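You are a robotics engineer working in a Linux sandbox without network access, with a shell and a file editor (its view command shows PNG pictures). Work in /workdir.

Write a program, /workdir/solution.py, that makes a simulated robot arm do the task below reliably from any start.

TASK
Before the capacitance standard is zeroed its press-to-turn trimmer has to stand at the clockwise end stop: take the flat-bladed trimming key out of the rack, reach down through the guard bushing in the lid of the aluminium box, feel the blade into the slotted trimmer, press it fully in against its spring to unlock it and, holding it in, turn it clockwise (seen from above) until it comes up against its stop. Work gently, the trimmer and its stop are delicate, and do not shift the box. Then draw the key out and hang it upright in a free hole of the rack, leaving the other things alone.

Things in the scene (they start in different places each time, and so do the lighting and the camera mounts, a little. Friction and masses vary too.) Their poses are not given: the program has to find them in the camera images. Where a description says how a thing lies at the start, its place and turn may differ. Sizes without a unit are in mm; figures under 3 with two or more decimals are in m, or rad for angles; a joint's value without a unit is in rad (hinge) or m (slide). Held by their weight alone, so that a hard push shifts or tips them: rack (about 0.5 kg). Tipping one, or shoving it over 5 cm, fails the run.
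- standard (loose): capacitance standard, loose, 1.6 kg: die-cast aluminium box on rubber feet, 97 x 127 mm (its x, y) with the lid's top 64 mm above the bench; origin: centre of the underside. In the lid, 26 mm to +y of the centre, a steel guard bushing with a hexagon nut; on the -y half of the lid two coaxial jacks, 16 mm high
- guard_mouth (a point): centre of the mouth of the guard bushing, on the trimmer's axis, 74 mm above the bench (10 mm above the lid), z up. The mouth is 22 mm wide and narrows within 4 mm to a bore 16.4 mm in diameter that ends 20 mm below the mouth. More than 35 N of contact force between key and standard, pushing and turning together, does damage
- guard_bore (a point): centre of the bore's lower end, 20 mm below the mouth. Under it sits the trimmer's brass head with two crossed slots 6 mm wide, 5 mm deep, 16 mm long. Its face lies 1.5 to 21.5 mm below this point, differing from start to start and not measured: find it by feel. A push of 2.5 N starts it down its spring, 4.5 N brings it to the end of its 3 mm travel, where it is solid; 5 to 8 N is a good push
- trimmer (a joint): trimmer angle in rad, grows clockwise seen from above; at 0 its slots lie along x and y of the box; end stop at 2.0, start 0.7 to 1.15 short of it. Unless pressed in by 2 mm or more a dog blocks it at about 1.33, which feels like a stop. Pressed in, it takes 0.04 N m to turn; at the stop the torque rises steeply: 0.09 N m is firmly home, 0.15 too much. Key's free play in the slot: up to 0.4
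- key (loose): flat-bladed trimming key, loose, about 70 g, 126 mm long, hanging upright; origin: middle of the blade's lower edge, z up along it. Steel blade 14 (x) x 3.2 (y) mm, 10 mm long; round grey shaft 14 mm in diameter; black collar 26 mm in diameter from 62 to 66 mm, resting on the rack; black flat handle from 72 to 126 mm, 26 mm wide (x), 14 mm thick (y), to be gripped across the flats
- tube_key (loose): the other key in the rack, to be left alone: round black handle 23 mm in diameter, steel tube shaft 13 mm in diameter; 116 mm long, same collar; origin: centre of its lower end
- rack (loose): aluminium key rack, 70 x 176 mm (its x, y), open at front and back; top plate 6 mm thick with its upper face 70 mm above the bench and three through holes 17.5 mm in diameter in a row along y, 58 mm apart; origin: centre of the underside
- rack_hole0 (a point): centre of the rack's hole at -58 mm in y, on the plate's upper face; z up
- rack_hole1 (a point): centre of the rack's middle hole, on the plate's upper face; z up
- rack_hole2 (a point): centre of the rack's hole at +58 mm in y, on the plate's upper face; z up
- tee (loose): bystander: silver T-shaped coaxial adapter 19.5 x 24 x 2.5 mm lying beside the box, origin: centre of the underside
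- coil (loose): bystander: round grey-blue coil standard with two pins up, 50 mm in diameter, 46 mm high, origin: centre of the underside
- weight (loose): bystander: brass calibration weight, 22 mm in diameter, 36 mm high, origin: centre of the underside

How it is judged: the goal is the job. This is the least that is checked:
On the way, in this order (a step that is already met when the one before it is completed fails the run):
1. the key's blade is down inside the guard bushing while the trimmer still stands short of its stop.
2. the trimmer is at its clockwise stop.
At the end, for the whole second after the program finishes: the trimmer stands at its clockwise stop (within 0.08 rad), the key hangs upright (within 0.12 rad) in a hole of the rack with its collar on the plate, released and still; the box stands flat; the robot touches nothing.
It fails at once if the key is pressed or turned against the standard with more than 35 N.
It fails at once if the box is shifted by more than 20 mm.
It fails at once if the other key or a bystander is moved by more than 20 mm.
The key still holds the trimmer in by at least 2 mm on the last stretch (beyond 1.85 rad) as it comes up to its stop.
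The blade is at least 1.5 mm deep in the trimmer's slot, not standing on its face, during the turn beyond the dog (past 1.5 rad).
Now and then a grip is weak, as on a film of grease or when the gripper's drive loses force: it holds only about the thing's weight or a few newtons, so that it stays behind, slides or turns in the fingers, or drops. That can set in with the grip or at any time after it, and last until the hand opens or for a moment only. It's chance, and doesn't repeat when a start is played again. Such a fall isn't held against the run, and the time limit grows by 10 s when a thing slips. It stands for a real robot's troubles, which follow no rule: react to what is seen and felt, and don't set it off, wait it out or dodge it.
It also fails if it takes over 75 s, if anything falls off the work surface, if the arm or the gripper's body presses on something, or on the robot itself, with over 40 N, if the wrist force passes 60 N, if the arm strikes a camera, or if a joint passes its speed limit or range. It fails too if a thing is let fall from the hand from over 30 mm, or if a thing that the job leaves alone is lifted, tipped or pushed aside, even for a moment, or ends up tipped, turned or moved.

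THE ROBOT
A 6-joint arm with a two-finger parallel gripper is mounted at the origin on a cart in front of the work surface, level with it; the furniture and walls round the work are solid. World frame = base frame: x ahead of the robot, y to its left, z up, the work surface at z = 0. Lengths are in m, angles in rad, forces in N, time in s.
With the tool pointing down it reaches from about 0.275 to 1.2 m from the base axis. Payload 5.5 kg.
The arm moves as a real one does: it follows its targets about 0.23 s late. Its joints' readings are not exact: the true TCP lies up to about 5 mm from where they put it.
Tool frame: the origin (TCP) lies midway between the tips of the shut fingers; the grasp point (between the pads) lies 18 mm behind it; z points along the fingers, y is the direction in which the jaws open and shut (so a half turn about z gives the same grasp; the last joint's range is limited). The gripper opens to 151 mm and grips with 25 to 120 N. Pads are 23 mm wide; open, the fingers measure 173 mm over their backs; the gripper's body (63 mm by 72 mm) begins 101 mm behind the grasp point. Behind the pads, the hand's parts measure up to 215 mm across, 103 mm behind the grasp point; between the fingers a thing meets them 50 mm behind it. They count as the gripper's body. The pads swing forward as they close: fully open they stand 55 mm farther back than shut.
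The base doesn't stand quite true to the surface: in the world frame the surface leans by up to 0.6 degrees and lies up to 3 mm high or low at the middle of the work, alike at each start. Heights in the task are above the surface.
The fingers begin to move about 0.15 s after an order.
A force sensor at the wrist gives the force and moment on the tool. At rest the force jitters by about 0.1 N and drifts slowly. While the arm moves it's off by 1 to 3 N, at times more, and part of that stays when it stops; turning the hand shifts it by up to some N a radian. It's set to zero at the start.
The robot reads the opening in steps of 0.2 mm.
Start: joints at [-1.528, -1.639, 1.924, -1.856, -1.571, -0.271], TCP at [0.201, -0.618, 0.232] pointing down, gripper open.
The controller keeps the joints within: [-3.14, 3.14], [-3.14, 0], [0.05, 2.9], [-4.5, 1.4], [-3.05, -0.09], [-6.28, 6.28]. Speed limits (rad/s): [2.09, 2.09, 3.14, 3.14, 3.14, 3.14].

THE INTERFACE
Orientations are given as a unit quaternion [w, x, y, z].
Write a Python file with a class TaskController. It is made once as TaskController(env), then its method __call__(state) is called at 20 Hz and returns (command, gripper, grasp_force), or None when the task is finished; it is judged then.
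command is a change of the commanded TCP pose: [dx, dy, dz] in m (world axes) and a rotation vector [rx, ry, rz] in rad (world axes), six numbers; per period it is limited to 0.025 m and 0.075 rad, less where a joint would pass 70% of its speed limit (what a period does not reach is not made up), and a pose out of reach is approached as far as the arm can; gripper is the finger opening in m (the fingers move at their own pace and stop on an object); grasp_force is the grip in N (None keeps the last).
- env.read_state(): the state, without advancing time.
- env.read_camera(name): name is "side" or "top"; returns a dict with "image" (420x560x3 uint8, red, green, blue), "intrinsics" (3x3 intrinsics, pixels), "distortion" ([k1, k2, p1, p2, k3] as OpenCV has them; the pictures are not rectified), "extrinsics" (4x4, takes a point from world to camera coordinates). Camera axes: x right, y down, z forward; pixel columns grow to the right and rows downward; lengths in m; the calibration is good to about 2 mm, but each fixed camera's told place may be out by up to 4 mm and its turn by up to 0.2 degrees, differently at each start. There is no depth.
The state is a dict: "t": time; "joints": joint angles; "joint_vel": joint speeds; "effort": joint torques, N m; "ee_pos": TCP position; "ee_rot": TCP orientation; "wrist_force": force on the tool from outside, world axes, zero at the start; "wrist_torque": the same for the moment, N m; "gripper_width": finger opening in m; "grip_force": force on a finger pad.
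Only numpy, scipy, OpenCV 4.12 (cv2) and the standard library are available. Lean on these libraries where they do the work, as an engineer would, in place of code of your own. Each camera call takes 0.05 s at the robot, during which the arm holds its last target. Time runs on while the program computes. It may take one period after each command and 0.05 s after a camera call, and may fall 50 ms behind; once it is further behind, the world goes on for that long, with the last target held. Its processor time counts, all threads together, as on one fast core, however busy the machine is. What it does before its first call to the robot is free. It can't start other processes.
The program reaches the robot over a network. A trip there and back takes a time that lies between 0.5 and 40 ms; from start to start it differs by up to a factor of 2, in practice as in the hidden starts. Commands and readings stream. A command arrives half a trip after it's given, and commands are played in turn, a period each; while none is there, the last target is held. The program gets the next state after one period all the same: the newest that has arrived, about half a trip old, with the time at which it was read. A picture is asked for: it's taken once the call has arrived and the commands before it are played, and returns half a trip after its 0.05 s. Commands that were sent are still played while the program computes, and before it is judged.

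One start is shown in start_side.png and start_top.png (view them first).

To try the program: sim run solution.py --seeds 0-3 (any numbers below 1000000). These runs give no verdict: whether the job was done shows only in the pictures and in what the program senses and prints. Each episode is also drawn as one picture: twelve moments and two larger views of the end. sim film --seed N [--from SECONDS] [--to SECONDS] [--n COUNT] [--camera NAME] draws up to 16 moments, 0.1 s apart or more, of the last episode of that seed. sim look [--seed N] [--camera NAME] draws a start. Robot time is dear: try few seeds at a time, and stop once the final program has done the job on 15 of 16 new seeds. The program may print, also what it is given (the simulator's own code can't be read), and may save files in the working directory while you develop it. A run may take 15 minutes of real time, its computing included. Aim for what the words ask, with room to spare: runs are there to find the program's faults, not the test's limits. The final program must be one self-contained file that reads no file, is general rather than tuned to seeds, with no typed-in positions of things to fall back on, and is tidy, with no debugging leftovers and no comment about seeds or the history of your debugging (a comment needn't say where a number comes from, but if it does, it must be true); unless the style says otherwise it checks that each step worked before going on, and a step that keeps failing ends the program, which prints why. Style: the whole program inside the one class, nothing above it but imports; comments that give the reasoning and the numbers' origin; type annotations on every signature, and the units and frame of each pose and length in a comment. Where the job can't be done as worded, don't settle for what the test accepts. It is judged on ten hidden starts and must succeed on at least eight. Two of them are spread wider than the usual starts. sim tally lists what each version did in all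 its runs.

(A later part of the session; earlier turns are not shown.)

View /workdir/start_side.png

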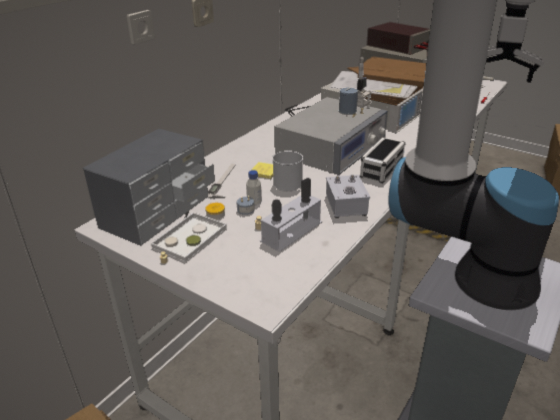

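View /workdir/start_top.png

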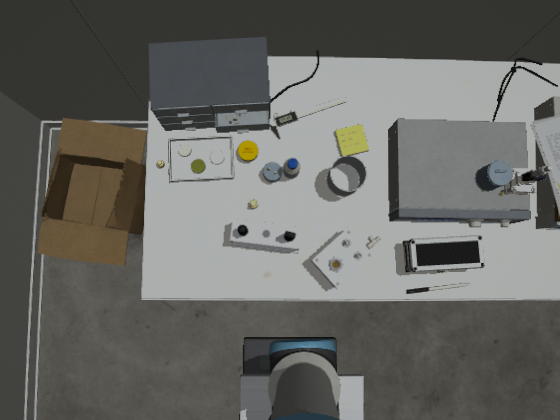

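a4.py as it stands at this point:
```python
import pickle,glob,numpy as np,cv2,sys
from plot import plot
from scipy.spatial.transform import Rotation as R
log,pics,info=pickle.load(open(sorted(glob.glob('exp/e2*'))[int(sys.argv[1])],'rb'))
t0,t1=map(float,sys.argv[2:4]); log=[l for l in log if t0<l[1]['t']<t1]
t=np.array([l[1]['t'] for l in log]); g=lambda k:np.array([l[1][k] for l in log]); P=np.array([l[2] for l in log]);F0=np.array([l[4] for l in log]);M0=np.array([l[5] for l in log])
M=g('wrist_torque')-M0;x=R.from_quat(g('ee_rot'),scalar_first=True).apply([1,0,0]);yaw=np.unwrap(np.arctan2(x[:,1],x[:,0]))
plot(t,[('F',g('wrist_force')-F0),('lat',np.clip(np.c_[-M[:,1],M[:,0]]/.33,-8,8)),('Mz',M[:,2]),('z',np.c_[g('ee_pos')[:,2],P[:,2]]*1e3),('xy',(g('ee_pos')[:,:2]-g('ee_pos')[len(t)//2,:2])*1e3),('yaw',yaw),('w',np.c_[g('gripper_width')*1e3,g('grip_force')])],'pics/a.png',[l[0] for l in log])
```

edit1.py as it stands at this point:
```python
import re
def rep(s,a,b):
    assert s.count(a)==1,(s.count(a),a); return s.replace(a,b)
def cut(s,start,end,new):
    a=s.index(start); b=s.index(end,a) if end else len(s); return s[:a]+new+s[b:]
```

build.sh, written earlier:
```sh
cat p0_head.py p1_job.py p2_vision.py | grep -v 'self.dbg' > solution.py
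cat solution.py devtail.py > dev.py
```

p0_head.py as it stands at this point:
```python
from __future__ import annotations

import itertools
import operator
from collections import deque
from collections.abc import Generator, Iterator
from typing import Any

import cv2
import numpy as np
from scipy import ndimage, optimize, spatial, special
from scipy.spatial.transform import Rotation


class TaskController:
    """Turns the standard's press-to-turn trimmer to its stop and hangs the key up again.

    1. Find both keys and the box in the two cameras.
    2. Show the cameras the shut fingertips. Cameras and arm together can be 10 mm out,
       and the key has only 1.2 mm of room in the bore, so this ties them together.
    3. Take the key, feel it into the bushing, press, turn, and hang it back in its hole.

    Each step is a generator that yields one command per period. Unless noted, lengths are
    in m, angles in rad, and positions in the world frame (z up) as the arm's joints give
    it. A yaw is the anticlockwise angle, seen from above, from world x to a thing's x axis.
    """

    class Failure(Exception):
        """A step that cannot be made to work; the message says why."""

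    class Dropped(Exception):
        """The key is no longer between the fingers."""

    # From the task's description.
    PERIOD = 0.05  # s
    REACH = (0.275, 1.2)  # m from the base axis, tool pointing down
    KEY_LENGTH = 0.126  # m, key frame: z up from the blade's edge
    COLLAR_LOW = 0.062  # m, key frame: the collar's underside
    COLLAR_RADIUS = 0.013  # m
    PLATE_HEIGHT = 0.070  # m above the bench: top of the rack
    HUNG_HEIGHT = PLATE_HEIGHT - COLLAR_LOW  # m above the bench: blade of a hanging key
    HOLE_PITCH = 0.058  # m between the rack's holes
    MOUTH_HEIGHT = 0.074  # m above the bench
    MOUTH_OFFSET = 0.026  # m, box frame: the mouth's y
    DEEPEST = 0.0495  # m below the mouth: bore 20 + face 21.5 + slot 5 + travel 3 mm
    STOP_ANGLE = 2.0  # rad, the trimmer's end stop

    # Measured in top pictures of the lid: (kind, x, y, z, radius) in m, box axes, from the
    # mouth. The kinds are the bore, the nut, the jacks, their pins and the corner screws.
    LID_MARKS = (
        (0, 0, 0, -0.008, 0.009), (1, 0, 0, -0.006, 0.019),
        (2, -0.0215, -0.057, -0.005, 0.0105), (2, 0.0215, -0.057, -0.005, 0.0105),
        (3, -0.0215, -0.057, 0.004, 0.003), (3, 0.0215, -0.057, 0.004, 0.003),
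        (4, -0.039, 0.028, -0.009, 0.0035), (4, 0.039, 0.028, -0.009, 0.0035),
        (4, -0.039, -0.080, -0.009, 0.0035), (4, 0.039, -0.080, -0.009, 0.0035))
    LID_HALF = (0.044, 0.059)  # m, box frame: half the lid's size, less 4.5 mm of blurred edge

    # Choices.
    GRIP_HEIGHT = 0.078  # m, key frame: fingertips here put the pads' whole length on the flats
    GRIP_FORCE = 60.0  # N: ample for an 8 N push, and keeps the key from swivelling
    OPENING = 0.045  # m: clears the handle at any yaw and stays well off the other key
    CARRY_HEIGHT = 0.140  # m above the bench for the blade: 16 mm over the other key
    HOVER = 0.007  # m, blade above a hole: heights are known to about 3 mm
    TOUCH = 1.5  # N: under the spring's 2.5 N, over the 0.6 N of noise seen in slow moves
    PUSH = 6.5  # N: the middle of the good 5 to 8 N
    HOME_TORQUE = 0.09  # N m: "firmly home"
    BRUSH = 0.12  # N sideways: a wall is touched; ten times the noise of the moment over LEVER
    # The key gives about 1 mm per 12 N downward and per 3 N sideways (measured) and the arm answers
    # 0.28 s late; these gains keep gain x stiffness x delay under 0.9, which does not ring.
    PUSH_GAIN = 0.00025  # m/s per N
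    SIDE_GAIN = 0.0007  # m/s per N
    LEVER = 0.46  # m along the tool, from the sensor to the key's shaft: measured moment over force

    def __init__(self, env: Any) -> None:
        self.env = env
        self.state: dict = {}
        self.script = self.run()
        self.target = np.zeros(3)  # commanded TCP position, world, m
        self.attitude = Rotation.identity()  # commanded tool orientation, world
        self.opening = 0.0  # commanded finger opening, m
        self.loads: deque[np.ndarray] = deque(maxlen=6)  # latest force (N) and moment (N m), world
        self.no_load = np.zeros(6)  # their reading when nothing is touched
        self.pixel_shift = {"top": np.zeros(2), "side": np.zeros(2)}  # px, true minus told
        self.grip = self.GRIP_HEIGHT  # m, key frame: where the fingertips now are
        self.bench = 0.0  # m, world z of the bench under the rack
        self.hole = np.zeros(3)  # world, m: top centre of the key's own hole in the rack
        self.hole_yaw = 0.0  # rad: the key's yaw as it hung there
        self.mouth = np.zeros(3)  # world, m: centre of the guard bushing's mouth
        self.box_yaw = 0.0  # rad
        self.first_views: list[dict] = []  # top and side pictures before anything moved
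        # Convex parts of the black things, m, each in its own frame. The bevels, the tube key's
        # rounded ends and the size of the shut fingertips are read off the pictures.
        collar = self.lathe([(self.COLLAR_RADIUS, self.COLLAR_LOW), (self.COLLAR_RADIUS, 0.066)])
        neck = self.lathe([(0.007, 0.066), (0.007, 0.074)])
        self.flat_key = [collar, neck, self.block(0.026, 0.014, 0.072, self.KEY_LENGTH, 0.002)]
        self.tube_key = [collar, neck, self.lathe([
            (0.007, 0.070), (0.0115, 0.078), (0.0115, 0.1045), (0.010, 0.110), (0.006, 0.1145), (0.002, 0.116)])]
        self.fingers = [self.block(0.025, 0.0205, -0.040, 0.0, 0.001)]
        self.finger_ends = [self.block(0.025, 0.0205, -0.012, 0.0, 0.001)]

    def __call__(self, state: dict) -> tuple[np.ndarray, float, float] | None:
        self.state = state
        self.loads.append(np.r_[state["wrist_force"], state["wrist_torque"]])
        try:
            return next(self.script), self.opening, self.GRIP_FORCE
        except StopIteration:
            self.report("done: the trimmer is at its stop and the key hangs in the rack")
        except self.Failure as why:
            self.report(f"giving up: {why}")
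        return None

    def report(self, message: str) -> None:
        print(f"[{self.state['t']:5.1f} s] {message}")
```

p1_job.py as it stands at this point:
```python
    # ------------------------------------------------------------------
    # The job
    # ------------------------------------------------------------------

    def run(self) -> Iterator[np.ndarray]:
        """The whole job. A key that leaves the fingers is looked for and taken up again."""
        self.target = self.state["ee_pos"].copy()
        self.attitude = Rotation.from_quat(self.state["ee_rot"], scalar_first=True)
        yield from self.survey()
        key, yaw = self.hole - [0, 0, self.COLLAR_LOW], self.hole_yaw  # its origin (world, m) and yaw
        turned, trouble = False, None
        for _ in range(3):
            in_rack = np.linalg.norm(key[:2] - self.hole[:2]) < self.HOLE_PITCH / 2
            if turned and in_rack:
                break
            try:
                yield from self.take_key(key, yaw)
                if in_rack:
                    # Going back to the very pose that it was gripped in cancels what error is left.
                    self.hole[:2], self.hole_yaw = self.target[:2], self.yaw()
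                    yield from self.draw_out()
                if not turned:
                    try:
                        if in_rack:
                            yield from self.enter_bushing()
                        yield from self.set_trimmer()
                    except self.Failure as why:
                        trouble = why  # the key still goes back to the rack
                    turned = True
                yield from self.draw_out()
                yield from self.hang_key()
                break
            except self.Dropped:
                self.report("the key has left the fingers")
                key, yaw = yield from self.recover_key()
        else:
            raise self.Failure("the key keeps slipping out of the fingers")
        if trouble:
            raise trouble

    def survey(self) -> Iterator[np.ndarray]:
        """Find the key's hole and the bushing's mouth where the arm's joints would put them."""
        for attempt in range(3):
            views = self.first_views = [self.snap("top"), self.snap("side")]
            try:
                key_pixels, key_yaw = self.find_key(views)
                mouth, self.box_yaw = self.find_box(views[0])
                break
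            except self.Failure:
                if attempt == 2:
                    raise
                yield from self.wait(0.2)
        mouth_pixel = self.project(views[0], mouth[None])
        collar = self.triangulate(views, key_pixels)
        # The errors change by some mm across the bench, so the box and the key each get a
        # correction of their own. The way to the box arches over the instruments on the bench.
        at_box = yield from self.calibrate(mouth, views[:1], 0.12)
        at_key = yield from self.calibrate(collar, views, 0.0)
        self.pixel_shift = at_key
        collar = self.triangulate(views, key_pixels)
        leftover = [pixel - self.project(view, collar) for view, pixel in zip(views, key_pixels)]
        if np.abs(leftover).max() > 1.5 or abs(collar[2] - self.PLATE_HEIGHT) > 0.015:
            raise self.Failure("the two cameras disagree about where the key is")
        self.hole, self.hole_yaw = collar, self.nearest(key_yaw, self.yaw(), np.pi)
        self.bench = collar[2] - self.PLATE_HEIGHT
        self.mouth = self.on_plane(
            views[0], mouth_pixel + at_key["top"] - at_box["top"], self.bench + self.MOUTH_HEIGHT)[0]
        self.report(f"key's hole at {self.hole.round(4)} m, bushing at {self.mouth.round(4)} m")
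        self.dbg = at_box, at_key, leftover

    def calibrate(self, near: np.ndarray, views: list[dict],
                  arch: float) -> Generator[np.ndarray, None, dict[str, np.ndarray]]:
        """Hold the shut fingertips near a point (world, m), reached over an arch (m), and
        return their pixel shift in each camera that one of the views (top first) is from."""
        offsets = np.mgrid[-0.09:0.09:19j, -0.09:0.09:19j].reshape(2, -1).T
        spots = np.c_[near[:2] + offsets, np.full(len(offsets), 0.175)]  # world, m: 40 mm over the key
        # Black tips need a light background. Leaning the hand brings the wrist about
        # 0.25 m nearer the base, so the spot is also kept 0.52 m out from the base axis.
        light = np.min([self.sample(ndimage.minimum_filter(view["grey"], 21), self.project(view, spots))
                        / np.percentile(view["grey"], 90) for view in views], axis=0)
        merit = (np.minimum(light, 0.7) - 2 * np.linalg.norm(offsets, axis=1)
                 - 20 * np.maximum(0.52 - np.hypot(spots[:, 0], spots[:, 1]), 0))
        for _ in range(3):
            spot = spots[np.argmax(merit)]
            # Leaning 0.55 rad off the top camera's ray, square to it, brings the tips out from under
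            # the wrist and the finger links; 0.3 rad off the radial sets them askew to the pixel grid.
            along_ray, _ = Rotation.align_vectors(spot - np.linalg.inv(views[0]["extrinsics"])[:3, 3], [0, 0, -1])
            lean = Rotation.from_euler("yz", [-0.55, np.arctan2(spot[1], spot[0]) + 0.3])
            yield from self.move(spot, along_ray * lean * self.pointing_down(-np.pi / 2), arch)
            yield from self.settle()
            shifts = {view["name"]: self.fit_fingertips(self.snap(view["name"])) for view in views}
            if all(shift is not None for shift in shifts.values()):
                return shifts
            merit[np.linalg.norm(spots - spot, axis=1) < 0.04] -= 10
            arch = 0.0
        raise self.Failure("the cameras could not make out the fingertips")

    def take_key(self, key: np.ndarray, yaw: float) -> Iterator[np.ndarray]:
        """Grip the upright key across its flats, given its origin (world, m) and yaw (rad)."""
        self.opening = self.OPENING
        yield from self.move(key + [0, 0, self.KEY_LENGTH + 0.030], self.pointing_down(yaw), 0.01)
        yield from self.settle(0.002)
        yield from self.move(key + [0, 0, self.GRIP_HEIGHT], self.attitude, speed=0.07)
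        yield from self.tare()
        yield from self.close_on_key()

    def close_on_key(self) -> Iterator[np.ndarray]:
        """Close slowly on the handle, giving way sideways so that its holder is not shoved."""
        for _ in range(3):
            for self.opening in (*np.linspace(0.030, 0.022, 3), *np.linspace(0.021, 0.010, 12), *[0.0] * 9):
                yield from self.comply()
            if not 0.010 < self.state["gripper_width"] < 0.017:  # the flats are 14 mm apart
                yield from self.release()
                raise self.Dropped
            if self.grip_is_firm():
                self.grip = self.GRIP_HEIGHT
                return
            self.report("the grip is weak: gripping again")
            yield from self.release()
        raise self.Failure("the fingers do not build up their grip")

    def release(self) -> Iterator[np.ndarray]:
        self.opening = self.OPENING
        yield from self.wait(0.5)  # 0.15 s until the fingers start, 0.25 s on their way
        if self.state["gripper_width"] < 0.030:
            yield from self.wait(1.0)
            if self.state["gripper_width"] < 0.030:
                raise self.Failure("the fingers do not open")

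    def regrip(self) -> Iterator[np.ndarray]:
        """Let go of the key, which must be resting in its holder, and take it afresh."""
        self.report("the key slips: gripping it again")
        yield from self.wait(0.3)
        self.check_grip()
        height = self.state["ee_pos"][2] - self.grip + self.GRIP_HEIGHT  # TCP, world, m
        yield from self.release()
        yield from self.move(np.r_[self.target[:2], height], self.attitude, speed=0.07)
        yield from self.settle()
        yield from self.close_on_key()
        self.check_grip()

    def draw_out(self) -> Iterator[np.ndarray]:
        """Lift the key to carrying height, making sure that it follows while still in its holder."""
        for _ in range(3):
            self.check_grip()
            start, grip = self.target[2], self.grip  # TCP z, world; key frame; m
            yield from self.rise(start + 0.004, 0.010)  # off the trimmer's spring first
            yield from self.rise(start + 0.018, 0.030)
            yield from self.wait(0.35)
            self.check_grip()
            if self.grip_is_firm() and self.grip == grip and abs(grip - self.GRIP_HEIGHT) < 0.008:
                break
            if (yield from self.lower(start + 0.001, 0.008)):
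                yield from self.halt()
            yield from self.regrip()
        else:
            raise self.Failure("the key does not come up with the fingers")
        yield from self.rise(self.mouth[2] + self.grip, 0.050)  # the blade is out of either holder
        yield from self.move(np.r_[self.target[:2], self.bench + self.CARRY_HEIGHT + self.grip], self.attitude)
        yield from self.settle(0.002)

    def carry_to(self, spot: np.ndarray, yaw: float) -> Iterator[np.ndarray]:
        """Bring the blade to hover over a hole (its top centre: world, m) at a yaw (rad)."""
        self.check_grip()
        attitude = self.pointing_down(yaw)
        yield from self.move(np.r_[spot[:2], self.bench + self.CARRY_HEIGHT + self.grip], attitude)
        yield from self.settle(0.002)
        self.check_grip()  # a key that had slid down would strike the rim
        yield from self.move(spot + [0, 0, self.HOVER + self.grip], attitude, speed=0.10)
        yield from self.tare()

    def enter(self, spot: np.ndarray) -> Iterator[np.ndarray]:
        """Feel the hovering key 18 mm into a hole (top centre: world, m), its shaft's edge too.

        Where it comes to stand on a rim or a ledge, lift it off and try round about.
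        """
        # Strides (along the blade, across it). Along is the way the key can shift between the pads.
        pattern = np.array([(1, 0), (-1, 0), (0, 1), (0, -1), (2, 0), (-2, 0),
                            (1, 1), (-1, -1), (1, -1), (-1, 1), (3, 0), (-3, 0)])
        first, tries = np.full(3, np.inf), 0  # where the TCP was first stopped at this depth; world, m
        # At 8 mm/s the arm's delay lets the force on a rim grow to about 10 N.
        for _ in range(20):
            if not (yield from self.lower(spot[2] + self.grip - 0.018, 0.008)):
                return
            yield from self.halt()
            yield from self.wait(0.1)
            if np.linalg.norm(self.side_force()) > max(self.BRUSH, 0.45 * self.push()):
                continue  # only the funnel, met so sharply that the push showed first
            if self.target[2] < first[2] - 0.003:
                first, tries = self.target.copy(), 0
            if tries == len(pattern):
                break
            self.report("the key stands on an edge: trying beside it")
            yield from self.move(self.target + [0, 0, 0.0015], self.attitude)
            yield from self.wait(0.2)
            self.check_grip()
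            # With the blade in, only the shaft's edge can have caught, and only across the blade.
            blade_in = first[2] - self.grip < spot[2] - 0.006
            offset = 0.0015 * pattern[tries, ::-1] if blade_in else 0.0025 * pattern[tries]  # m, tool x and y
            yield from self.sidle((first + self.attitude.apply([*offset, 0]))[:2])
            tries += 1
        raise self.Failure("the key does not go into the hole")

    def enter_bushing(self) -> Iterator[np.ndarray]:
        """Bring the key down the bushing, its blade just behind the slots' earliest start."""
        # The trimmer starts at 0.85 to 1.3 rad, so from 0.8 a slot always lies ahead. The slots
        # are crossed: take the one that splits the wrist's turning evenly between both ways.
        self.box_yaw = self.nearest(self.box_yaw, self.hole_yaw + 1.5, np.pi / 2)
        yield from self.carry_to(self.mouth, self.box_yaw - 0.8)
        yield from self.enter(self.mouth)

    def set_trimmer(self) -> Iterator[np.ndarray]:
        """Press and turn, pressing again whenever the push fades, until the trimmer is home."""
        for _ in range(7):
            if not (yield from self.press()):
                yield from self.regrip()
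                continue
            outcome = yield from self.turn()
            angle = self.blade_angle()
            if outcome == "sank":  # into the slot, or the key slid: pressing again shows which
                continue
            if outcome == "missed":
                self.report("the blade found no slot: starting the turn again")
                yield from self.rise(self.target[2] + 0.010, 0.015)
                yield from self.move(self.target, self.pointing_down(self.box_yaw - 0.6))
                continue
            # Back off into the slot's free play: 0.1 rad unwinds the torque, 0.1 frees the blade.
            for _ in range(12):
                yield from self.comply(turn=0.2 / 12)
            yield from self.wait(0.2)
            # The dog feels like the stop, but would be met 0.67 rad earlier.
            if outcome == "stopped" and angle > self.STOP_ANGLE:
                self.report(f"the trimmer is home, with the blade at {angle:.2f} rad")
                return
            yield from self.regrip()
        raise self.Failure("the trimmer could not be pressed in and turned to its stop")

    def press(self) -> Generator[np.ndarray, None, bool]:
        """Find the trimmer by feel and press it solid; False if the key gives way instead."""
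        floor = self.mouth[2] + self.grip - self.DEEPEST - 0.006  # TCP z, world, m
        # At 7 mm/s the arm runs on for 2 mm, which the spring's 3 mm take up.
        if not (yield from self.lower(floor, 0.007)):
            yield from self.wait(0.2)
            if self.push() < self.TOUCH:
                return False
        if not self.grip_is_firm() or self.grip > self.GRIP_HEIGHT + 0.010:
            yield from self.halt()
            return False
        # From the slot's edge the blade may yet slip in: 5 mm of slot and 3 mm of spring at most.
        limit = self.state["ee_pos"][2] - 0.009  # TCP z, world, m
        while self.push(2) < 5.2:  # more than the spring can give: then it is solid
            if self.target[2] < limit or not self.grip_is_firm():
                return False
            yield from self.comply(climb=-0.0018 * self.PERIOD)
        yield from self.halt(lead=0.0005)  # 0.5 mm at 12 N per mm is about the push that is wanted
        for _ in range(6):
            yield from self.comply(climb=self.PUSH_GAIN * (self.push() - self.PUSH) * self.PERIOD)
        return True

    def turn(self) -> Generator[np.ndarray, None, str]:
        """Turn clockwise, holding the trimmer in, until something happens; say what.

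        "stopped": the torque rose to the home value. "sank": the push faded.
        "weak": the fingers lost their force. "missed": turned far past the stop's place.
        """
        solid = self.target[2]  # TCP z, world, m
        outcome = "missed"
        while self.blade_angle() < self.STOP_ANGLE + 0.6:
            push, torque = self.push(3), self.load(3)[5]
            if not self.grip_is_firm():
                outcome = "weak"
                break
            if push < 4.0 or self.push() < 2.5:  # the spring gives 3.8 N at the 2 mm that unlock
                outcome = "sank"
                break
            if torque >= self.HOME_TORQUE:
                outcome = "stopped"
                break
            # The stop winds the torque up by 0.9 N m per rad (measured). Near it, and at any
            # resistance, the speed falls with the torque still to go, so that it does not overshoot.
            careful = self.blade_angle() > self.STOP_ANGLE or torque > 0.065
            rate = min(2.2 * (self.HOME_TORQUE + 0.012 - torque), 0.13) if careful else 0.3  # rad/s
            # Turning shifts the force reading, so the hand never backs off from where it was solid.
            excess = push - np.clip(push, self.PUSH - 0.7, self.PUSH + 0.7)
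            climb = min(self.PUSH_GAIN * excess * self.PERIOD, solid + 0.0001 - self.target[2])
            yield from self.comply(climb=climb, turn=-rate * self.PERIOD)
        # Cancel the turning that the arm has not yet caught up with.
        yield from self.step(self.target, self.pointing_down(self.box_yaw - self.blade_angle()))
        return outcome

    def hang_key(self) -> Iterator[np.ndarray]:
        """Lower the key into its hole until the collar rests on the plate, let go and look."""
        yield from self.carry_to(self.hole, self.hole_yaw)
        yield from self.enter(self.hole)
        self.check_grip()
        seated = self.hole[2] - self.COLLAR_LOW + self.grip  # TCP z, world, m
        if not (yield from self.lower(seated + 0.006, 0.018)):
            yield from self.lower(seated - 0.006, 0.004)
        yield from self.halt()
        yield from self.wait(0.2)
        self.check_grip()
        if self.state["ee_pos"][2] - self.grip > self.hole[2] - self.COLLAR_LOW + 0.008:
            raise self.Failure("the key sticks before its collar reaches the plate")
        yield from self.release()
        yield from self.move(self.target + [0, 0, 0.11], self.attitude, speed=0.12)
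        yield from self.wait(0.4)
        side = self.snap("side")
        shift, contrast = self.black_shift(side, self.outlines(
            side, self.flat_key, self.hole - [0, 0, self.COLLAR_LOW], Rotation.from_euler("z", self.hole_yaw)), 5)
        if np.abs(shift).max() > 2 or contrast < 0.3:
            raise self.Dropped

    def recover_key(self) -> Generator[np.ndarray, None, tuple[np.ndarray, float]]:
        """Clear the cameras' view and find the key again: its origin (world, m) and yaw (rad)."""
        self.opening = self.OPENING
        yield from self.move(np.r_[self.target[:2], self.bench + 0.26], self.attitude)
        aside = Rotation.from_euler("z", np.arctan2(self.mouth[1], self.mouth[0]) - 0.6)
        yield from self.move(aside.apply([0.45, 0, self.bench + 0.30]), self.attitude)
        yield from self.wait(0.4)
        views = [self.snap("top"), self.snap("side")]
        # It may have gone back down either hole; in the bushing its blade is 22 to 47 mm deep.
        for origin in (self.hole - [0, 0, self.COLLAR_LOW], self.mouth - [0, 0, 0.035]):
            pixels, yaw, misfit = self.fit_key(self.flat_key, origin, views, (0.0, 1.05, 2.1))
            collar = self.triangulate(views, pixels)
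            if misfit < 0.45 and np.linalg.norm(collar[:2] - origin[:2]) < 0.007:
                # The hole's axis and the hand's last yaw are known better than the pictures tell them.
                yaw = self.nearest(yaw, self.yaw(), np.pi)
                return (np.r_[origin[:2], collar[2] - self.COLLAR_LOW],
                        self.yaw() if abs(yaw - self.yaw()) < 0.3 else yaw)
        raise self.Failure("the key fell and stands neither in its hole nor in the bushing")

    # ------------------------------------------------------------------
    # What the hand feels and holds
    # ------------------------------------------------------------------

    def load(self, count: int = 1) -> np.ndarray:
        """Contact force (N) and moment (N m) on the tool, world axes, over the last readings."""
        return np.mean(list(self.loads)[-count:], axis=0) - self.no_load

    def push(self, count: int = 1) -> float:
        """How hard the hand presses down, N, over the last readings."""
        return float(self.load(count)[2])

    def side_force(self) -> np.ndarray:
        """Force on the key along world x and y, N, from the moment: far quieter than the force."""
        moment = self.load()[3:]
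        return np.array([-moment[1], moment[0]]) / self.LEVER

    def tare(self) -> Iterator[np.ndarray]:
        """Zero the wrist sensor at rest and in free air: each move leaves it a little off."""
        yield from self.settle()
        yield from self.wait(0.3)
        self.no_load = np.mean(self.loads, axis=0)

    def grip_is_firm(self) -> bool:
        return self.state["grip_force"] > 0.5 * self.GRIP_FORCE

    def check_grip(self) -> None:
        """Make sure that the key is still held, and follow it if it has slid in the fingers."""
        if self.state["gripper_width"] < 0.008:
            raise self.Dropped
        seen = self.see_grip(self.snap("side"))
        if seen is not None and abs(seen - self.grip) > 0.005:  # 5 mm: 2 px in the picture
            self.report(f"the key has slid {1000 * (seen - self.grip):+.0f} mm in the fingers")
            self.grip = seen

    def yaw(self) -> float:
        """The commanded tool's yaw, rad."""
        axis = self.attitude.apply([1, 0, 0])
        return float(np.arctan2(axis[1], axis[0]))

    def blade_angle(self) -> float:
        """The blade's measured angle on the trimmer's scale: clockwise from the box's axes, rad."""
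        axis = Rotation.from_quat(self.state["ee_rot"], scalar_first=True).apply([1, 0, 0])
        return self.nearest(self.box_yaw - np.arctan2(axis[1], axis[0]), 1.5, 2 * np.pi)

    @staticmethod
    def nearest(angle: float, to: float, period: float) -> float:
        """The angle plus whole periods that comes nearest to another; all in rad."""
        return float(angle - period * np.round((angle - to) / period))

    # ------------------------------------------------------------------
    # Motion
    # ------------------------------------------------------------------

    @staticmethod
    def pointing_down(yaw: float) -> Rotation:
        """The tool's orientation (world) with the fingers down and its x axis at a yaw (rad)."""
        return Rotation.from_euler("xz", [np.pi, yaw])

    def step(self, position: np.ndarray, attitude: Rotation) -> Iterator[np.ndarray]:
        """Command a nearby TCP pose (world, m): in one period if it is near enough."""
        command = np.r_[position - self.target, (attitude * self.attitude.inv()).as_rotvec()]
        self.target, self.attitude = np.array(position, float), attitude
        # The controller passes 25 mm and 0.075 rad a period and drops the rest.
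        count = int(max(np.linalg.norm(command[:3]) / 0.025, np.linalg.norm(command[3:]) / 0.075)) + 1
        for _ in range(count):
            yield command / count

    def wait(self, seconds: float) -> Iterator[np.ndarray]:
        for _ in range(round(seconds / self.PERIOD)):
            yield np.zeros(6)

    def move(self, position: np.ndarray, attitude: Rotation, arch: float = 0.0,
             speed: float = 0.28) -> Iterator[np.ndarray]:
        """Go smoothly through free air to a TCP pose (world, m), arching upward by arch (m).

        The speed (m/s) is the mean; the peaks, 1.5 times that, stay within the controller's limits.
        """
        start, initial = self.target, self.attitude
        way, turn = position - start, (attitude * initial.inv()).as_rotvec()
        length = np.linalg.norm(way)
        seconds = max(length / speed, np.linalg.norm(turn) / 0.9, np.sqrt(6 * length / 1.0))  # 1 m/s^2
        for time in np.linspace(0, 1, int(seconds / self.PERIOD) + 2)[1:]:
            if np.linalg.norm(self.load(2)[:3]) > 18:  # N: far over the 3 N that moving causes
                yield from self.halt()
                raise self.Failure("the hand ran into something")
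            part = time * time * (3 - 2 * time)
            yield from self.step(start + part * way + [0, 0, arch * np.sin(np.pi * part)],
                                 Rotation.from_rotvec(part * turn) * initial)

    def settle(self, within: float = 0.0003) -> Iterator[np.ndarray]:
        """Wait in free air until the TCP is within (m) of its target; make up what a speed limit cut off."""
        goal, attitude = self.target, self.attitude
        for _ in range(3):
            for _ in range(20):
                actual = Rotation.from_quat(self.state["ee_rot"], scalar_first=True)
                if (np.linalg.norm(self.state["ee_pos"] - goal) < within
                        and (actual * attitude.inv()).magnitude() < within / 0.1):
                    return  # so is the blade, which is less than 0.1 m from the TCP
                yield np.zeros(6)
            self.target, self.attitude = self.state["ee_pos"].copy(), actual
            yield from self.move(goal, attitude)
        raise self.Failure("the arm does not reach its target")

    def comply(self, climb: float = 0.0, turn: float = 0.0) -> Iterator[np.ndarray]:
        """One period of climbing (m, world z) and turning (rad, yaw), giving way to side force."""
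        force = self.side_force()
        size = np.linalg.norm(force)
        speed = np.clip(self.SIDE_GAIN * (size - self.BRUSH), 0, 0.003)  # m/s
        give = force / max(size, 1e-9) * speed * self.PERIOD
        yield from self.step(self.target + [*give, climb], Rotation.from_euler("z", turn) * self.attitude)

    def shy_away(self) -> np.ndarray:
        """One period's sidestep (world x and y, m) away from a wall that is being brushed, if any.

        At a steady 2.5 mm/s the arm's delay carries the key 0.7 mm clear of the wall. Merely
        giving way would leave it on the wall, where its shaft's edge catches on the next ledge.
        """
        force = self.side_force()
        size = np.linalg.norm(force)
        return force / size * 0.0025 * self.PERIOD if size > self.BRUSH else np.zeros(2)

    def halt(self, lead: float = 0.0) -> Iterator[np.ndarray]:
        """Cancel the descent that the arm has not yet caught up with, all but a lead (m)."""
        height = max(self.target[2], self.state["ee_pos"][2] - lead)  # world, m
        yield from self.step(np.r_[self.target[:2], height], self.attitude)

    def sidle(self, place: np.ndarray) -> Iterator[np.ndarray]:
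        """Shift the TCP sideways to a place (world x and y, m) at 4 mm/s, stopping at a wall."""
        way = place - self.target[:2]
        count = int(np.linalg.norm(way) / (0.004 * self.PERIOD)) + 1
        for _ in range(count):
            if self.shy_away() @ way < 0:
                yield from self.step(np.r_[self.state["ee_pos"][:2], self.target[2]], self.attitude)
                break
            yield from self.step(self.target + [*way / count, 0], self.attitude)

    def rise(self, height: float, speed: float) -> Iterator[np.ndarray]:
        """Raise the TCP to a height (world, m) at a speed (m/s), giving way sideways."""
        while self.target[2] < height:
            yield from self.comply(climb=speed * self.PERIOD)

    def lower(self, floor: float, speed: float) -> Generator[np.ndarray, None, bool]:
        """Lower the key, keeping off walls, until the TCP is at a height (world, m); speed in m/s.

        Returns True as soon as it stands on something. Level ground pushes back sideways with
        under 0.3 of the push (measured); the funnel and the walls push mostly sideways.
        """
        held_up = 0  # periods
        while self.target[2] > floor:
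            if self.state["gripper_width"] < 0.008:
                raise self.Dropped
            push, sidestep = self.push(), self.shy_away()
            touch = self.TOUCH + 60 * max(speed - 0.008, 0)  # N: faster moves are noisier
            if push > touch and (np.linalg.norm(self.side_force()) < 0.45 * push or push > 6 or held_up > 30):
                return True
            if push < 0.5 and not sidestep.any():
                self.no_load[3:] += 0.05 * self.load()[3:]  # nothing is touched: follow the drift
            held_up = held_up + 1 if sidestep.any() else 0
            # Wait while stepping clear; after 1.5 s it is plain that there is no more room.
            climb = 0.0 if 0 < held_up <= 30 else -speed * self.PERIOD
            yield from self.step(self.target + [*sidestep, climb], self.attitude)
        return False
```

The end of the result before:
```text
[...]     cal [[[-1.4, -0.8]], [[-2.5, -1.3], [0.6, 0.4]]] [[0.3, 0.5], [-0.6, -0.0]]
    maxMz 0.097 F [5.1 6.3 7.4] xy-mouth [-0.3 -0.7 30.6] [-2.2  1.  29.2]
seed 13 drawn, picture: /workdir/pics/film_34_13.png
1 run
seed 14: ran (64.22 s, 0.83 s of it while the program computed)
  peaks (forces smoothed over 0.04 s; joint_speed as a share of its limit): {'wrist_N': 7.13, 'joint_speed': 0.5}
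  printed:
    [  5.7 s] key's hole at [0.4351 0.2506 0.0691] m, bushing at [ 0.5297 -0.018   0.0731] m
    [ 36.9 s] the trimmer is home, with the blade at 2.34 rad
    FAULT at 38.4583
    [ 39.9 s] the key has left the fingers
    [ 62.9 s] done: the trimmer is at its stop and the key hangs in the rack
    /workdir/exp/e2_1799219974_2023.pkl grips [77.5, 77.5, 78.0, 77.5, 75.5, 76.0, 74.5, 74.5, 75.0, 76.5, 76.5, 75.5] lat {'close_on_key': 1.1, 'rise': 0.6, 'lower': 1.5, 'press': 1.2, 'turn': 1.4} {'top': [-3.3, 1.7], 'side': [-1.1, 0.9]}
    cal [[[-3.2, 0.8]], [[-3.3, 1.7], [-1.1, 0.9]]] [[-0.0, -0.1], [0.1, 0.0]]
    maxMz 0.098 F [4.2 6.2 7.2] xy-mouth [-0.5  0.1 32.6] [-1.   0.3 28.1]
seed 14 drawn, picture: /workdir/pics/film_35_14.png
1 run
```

```bash
cd /workdir; python3 a4.py -3 15 36; cp pics/a.png pics/b.png; python3 a4.py -2 24 42
```

View /workdir/pics/b.png

View /workdir/pics/a.png

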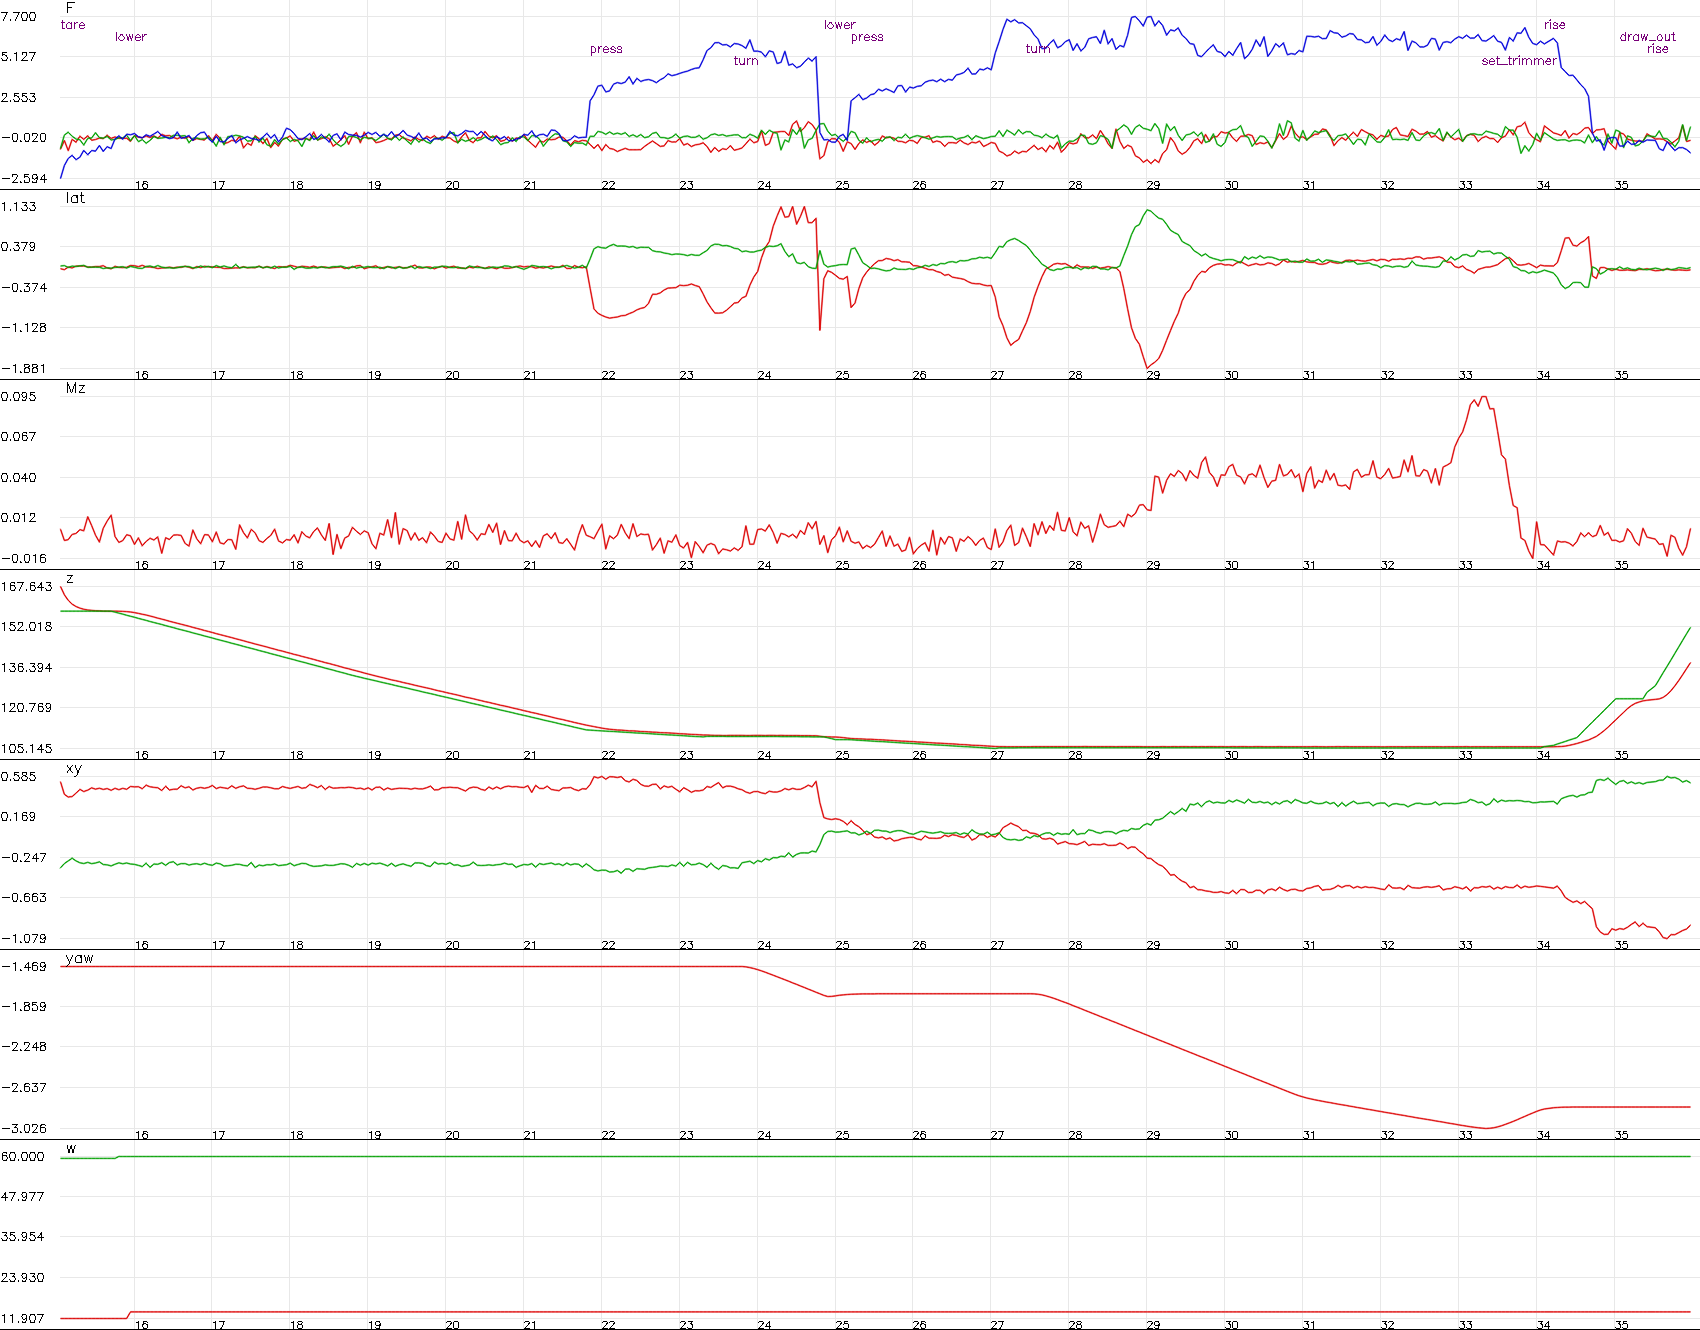

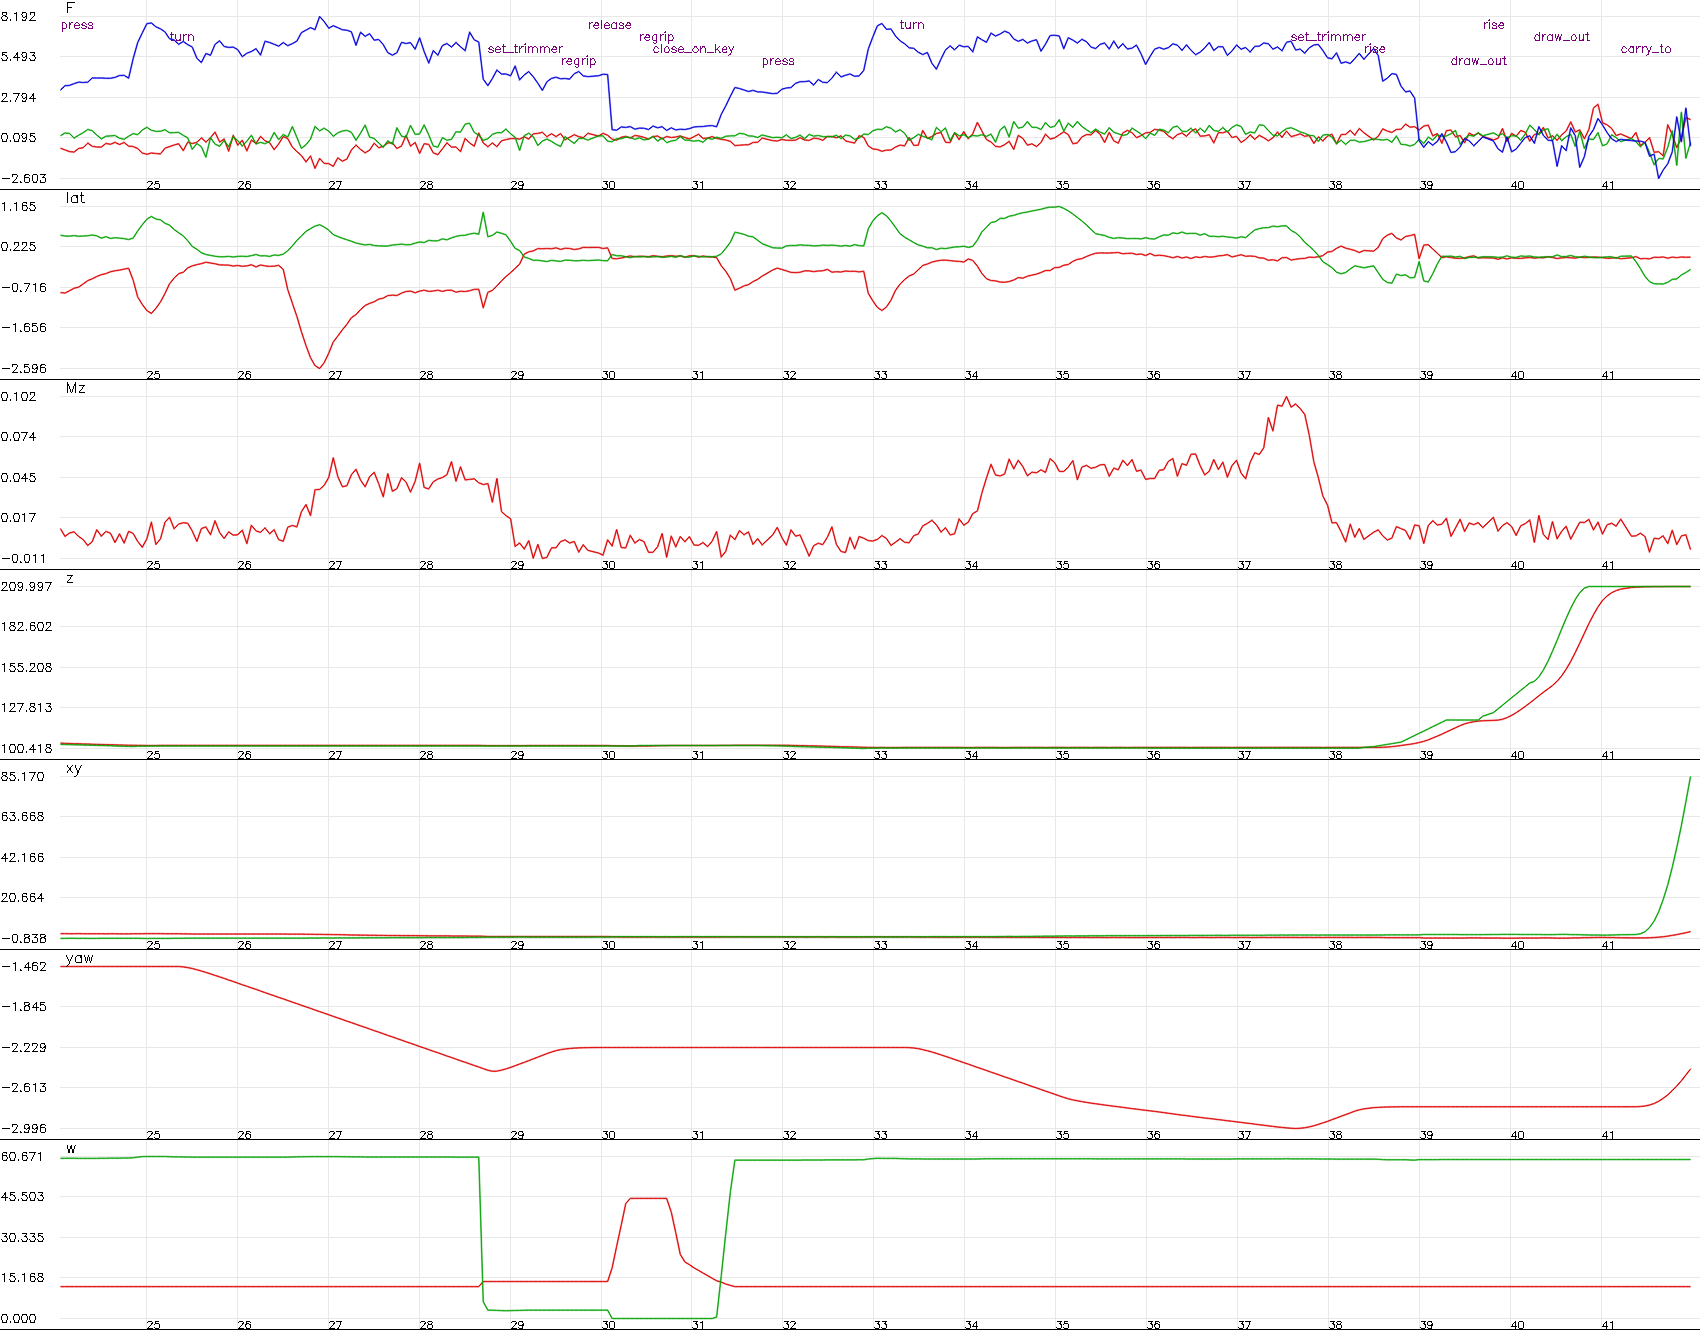

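```bash
cd /workdir; python3 - <<'E'
from edit1 import *
s=open('p0_head.py').read()
s=rep(s,"        self.first_views: list[dict] = []  # top and side pictures before anything moved\n","")
s=rep(s,"        self.grip = self.GRIP","        self.shifts_at_box = self.shifts_at_rack = self.pixel_shift  # as measured in each place\n        self.grip = self.GRIP")
open('p0_head.py','w').write(s)
s=open('p1_job.py').read()
s=rep(s,"views = self.first_views = ","views = ")
s=rep(s,'''        at_box = yield from self.calibrate(mouth, views[:1], 0.12)
        at_key = yield from self.calibrate(collar, views, 0.0)
        self.pixel_shift = at_key
''','''        self.shifts_at_box = yield from self.calibrate(mouth, views, 0.12)
        self.shifts_at_rack = yield from self.calibrate(collar, views, 0.0)
        self.pixel_shift = self.shifts_at_rack
''')
s=rep(s,'''        self.mouth = self.on_plane(
            views[0], mouth_pixel + at_key["top"] - at_box["top"], self.bench + self.MOUTH_HEIGHT)[0]
''','''        self.pixel_shift = self.shifts_at_box
        self.mouth = self.on_plane(views[0], mouth_pixel, self.bench + self.MOUTH_HEIGHT)[0]
''').replace("self.dbg = at_box, at_key","self.dbg = self.shifts_at_box, self.shifts_at_rack")
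s=rep(s,"return their pixel shift in each camera that one of the views (top first) is from.","return their pixel shift in each camera. The views (top, side) show the background.")
s=rep(s,'''    def take_key(''','''    def correct_for(self, place: np.ndarray) -> None:
        """Use the camera correction that was measured nearer to a place (world, m)."""
        nearer_box = np.linalg.norm(place - self.mouth) < np.linalg.norm(place - self.hole)
        self.pixel_shift = self.shifts_at_box if nearer_box else self.shifts_at_rack

    def take_key(''')
s=rep(s,'''        seen = self.see_grip(''','''        self.correct_for(self.target)
        seen = self.see_grip(''')
s=rep(s,'''            pixels, yaw, misfit = self.fit_key(self.flat_key, origin''','''            self.correct_for(origin)
            pixels, yaw, misfit = self.fit_key(self.flat_key, origin''')
open('p1_job.py','w').write(s)
E
sh build.sh
mk(){ cat dev.py faulttail.py > f_$1.py; echo "$2" >> f_$1.py; }
mk E "GREASE=1;W=.013975;DUR=99;TRIG=lambda s,st:'press' in st"
mk F "GREASE=1;W=.0143;DUR=.06;TRIG=lambda s,st:'carry_to' in st and 'move' in st"
cat dev.py > f_G.py; cat >> f_G.py <<'E'
_D=TaskController
class TaskController(_D):
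    def enter_bushing(s):
        s.mouth=s.mouth+[.002,-.0025,0]; s.hole=s.hole+[.0028,0,0]
        yield from super().enter_bushing()
E
cat dev.py > f_H.py; cat >> f_H.py <<'E'
_D=TaskController
class TaskController(_D):
    def enter_bushing(s):
        s.mouth=s.mouth+[-.004,.004,0]; s.hole=s.hole+[0,.003,0]
        yield from super().enter_bushing()
E
(sim run f_E.py --seeds 15 > A.txt; sim run f_F.py --seeds 16 > B.txt; sim run f_G.py --seeds 17 > C.txt; sim run f_H.py --seeds 18 > D.txt); cat A.txt B.txt C.txt D.txt
```

```text
seed 15: ran (55.82 s, 0.57 s of it while the program computed)
  peaks (forces smoothed over 0.04 s; joint_speed as a share of its limit): {'wrist_N': 6.86, 'joint_speed': 0.51}
  printed:
    [  5.3 s] key's hole at [0.4621 0.0623 0.0687] m, bushing at [ 0.473  -0.0922  0.0727] m
    FAULT at 19.6583
    [ 26.6 s] the key slips: gripping it again
    [ 26.9 s] the key has slid -8 mm in the fingers
    [ 39.5 s] the trimmer is home, with the blade at 2.38 rad
    [ 54.4 s] done: the trimmer is at its stop and the key hangs in the rack
    /workdir/exp/e2_1799220109_2109.pkl grips [76.5, 77.5, 78.0, 79.0, 70.0, 78.0, 77.5, 78.0, 78.0, 76.5, 76.5, 75.5] lat {'close_on_key': 0.8, 'rise': 0.5, 'lower': 0.5, 'press': 1.0, 'turn': 0.7} {'top': [-2.3, 0.7], 'side': [0.5, 1.7]}
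    cal [[[-2.5, 0.2], [0.5, 0.8]], [[-2.3, 0.7], [0.5, 1.7]]] [[0.0, 0.0], [-0.0, -0.0]]
    maxMz 0.095 F [5.3 6.1 6.9] xy-mouth [-0.   1.3 43.2] [-0.9  0.9 43.2]
seed 15 drawn, picture: /workdir/pics/film_36_15.png
1 run
seed 16: ran (47.88 s, 0.5 s of it while the program computed)
  peaks (forces smoothed over 0.04 s; joint_speed as a share of its limit): {'wrist_N': 6.79, 'joint_speed': 0.49}
  printed:
    [  5.7 s] key's hole at [0.4339 0.2466 0.0679] m, bushing at [ 0.5341 -0.1107  0.0719] m
    FAULT at 13.325
    [ 31.8 s] the trimmer is home, with the blade at 2.34 rad
    [ 46.5 s] done: the trimmer is at its stop and the key hangs in the rack
    /workdir/exp/e2_1799220195_2128.pkl grips [77.0, 77.0, 77.0, 80.0, 78.5, 78.5, 78.5, 79.5, 79.5, 79.0] lat {'close_on_key': 1.0, 'rise': 0.6, 'lower': 0.0, 'press': 1.0, 'turn': 1.4} {'top': [0.0, 1.5], 'side': [0.1, -0.8]}
    cal [[[-0.1, 0.6], [-0.2, -1.3]], [[0.0, 1.5], [0.1, -0.8]]] [[0.0, 0.0], [-0.0, -0.0]]
    maxMz 0.094 F [5.4 6.1 6.9] xy-mouth [-0.5  0.2 41.1] [-1.6  0.4 41.1]
seed 16 drawn, picture: /workdir/pics/film_37_16.png
1 run
seed 17: ran (49.54 s, 0.38 s of it while the program computed)
  peaks (forces smoothed over 0.04 s; joint_speed as a share of its limit): {'wrist_N': 8.53, 'joint_speed': 0.34}
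  printed:
    [  5.6 s] key's hole at [0.52   0.1982 0.0672] m, bushing at [ 0.4742 -0.0511  0.0712] m
    [ 32.1 s] the trimmer is home, with the blade at 2.35 rad
    [ 40.2 s] the key stands on an edge: trying beside it
    [ 48.2 s] done: the trimmer is at its stop and the key hangs in the rack
    /workdir/exp/e2_1799220280_2147.pkl grips [76.0, 76.5, 77.0, 77.5, 76.5, 77.0, 77.0, 76.5, 77.0, 77.0, 76.0] lat {'close_on_key': 0.8, 'rise': 0.5, 'lower': 1.1, 'press': 1.0, 'turn': 1.0, 'sidle': 0.1} {'top': [-1.8, 2.3], 'side': [1.4, -0.8]}
    cal [[[-2.0, 1.5], [1.0, -1.5]], [[-1.8, 2.3], [1.4, -0.8]]] [[0.1, 0.2], [-0.2, -0.0]]
    maxMz 0.101 F [5.5 6.4 7.3] xy-mouth [-2.1  2.3 45.7] [-3.8  2.2 45.7]
seed 17 drawn, picture: /workdir/pics/film_38_17.png
1 run
seed 18: ran (65.17 s, 0.57 s of it while the program computed)
  peaks (forces smoothed over 0.04 s; joint_speed as a share of its limit): {'wrist_N': 8.29, 'joint_speed': 0.32}
  printed:
    [  5.7 s] key's hole at [0.493  0.2037 0.0677] m, bushing at [0.4273 0.     0.0717] m
    [ 17.8 s] the key stands on an edge: trying beside it
    [ 19.5 s] the key stands on an edge: trying beside it
    [ 21.6 s] the key stands on an edge: trying beside it
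    [ 23.4 s] the key stands on an edge: trying beside it
    [ 25.6 s] the key stands on an edge: trying beside it
    [ 30.5 s] the key stands on an edge: trying beside it
    [ 47.0 s] the trimmer is home, with the blade at 2.33 rad
    [ 54.5 s] the key stands on an edge: trying beside it
    [ 63.8 s] done: the trimmer is at its stop and the key hangs in the rack
    /workdir/exp/e2_1799220384_2166.pkl grips [77.5, 78.0, 77.5, 77.5, 77.0, 77.0, 77.5, 77.0, 77.0, 77.5, 76.0, 76.0, 75.5, 78.0, 77.5, 78.0, 77.5] lat {'close_on_key': 0.8, 'rise': 0.5, 'lower': 1.3, 'sidle': 0.1, 'press': 1.1, 'turn': 2.0} {'top': [-2.6, 0.4], 'side': [-0.8, 1.2]}
    cal [[[-2.8, -0.2], [-1.1, 1.1]], [[-2.6, 0.4], [-0.8, 1.2]]] [[-0.1, -0.1], [0.1, 0.0]]
    maxMz 0.097 F [5.6 6.2 7.6] xy-mouth [ 3.6 -5.6 39.6] [ 1.7 -4.7 39.7]
seed 18 drawn, picture: /workdir/pics/film_39_18.png
1 run
```

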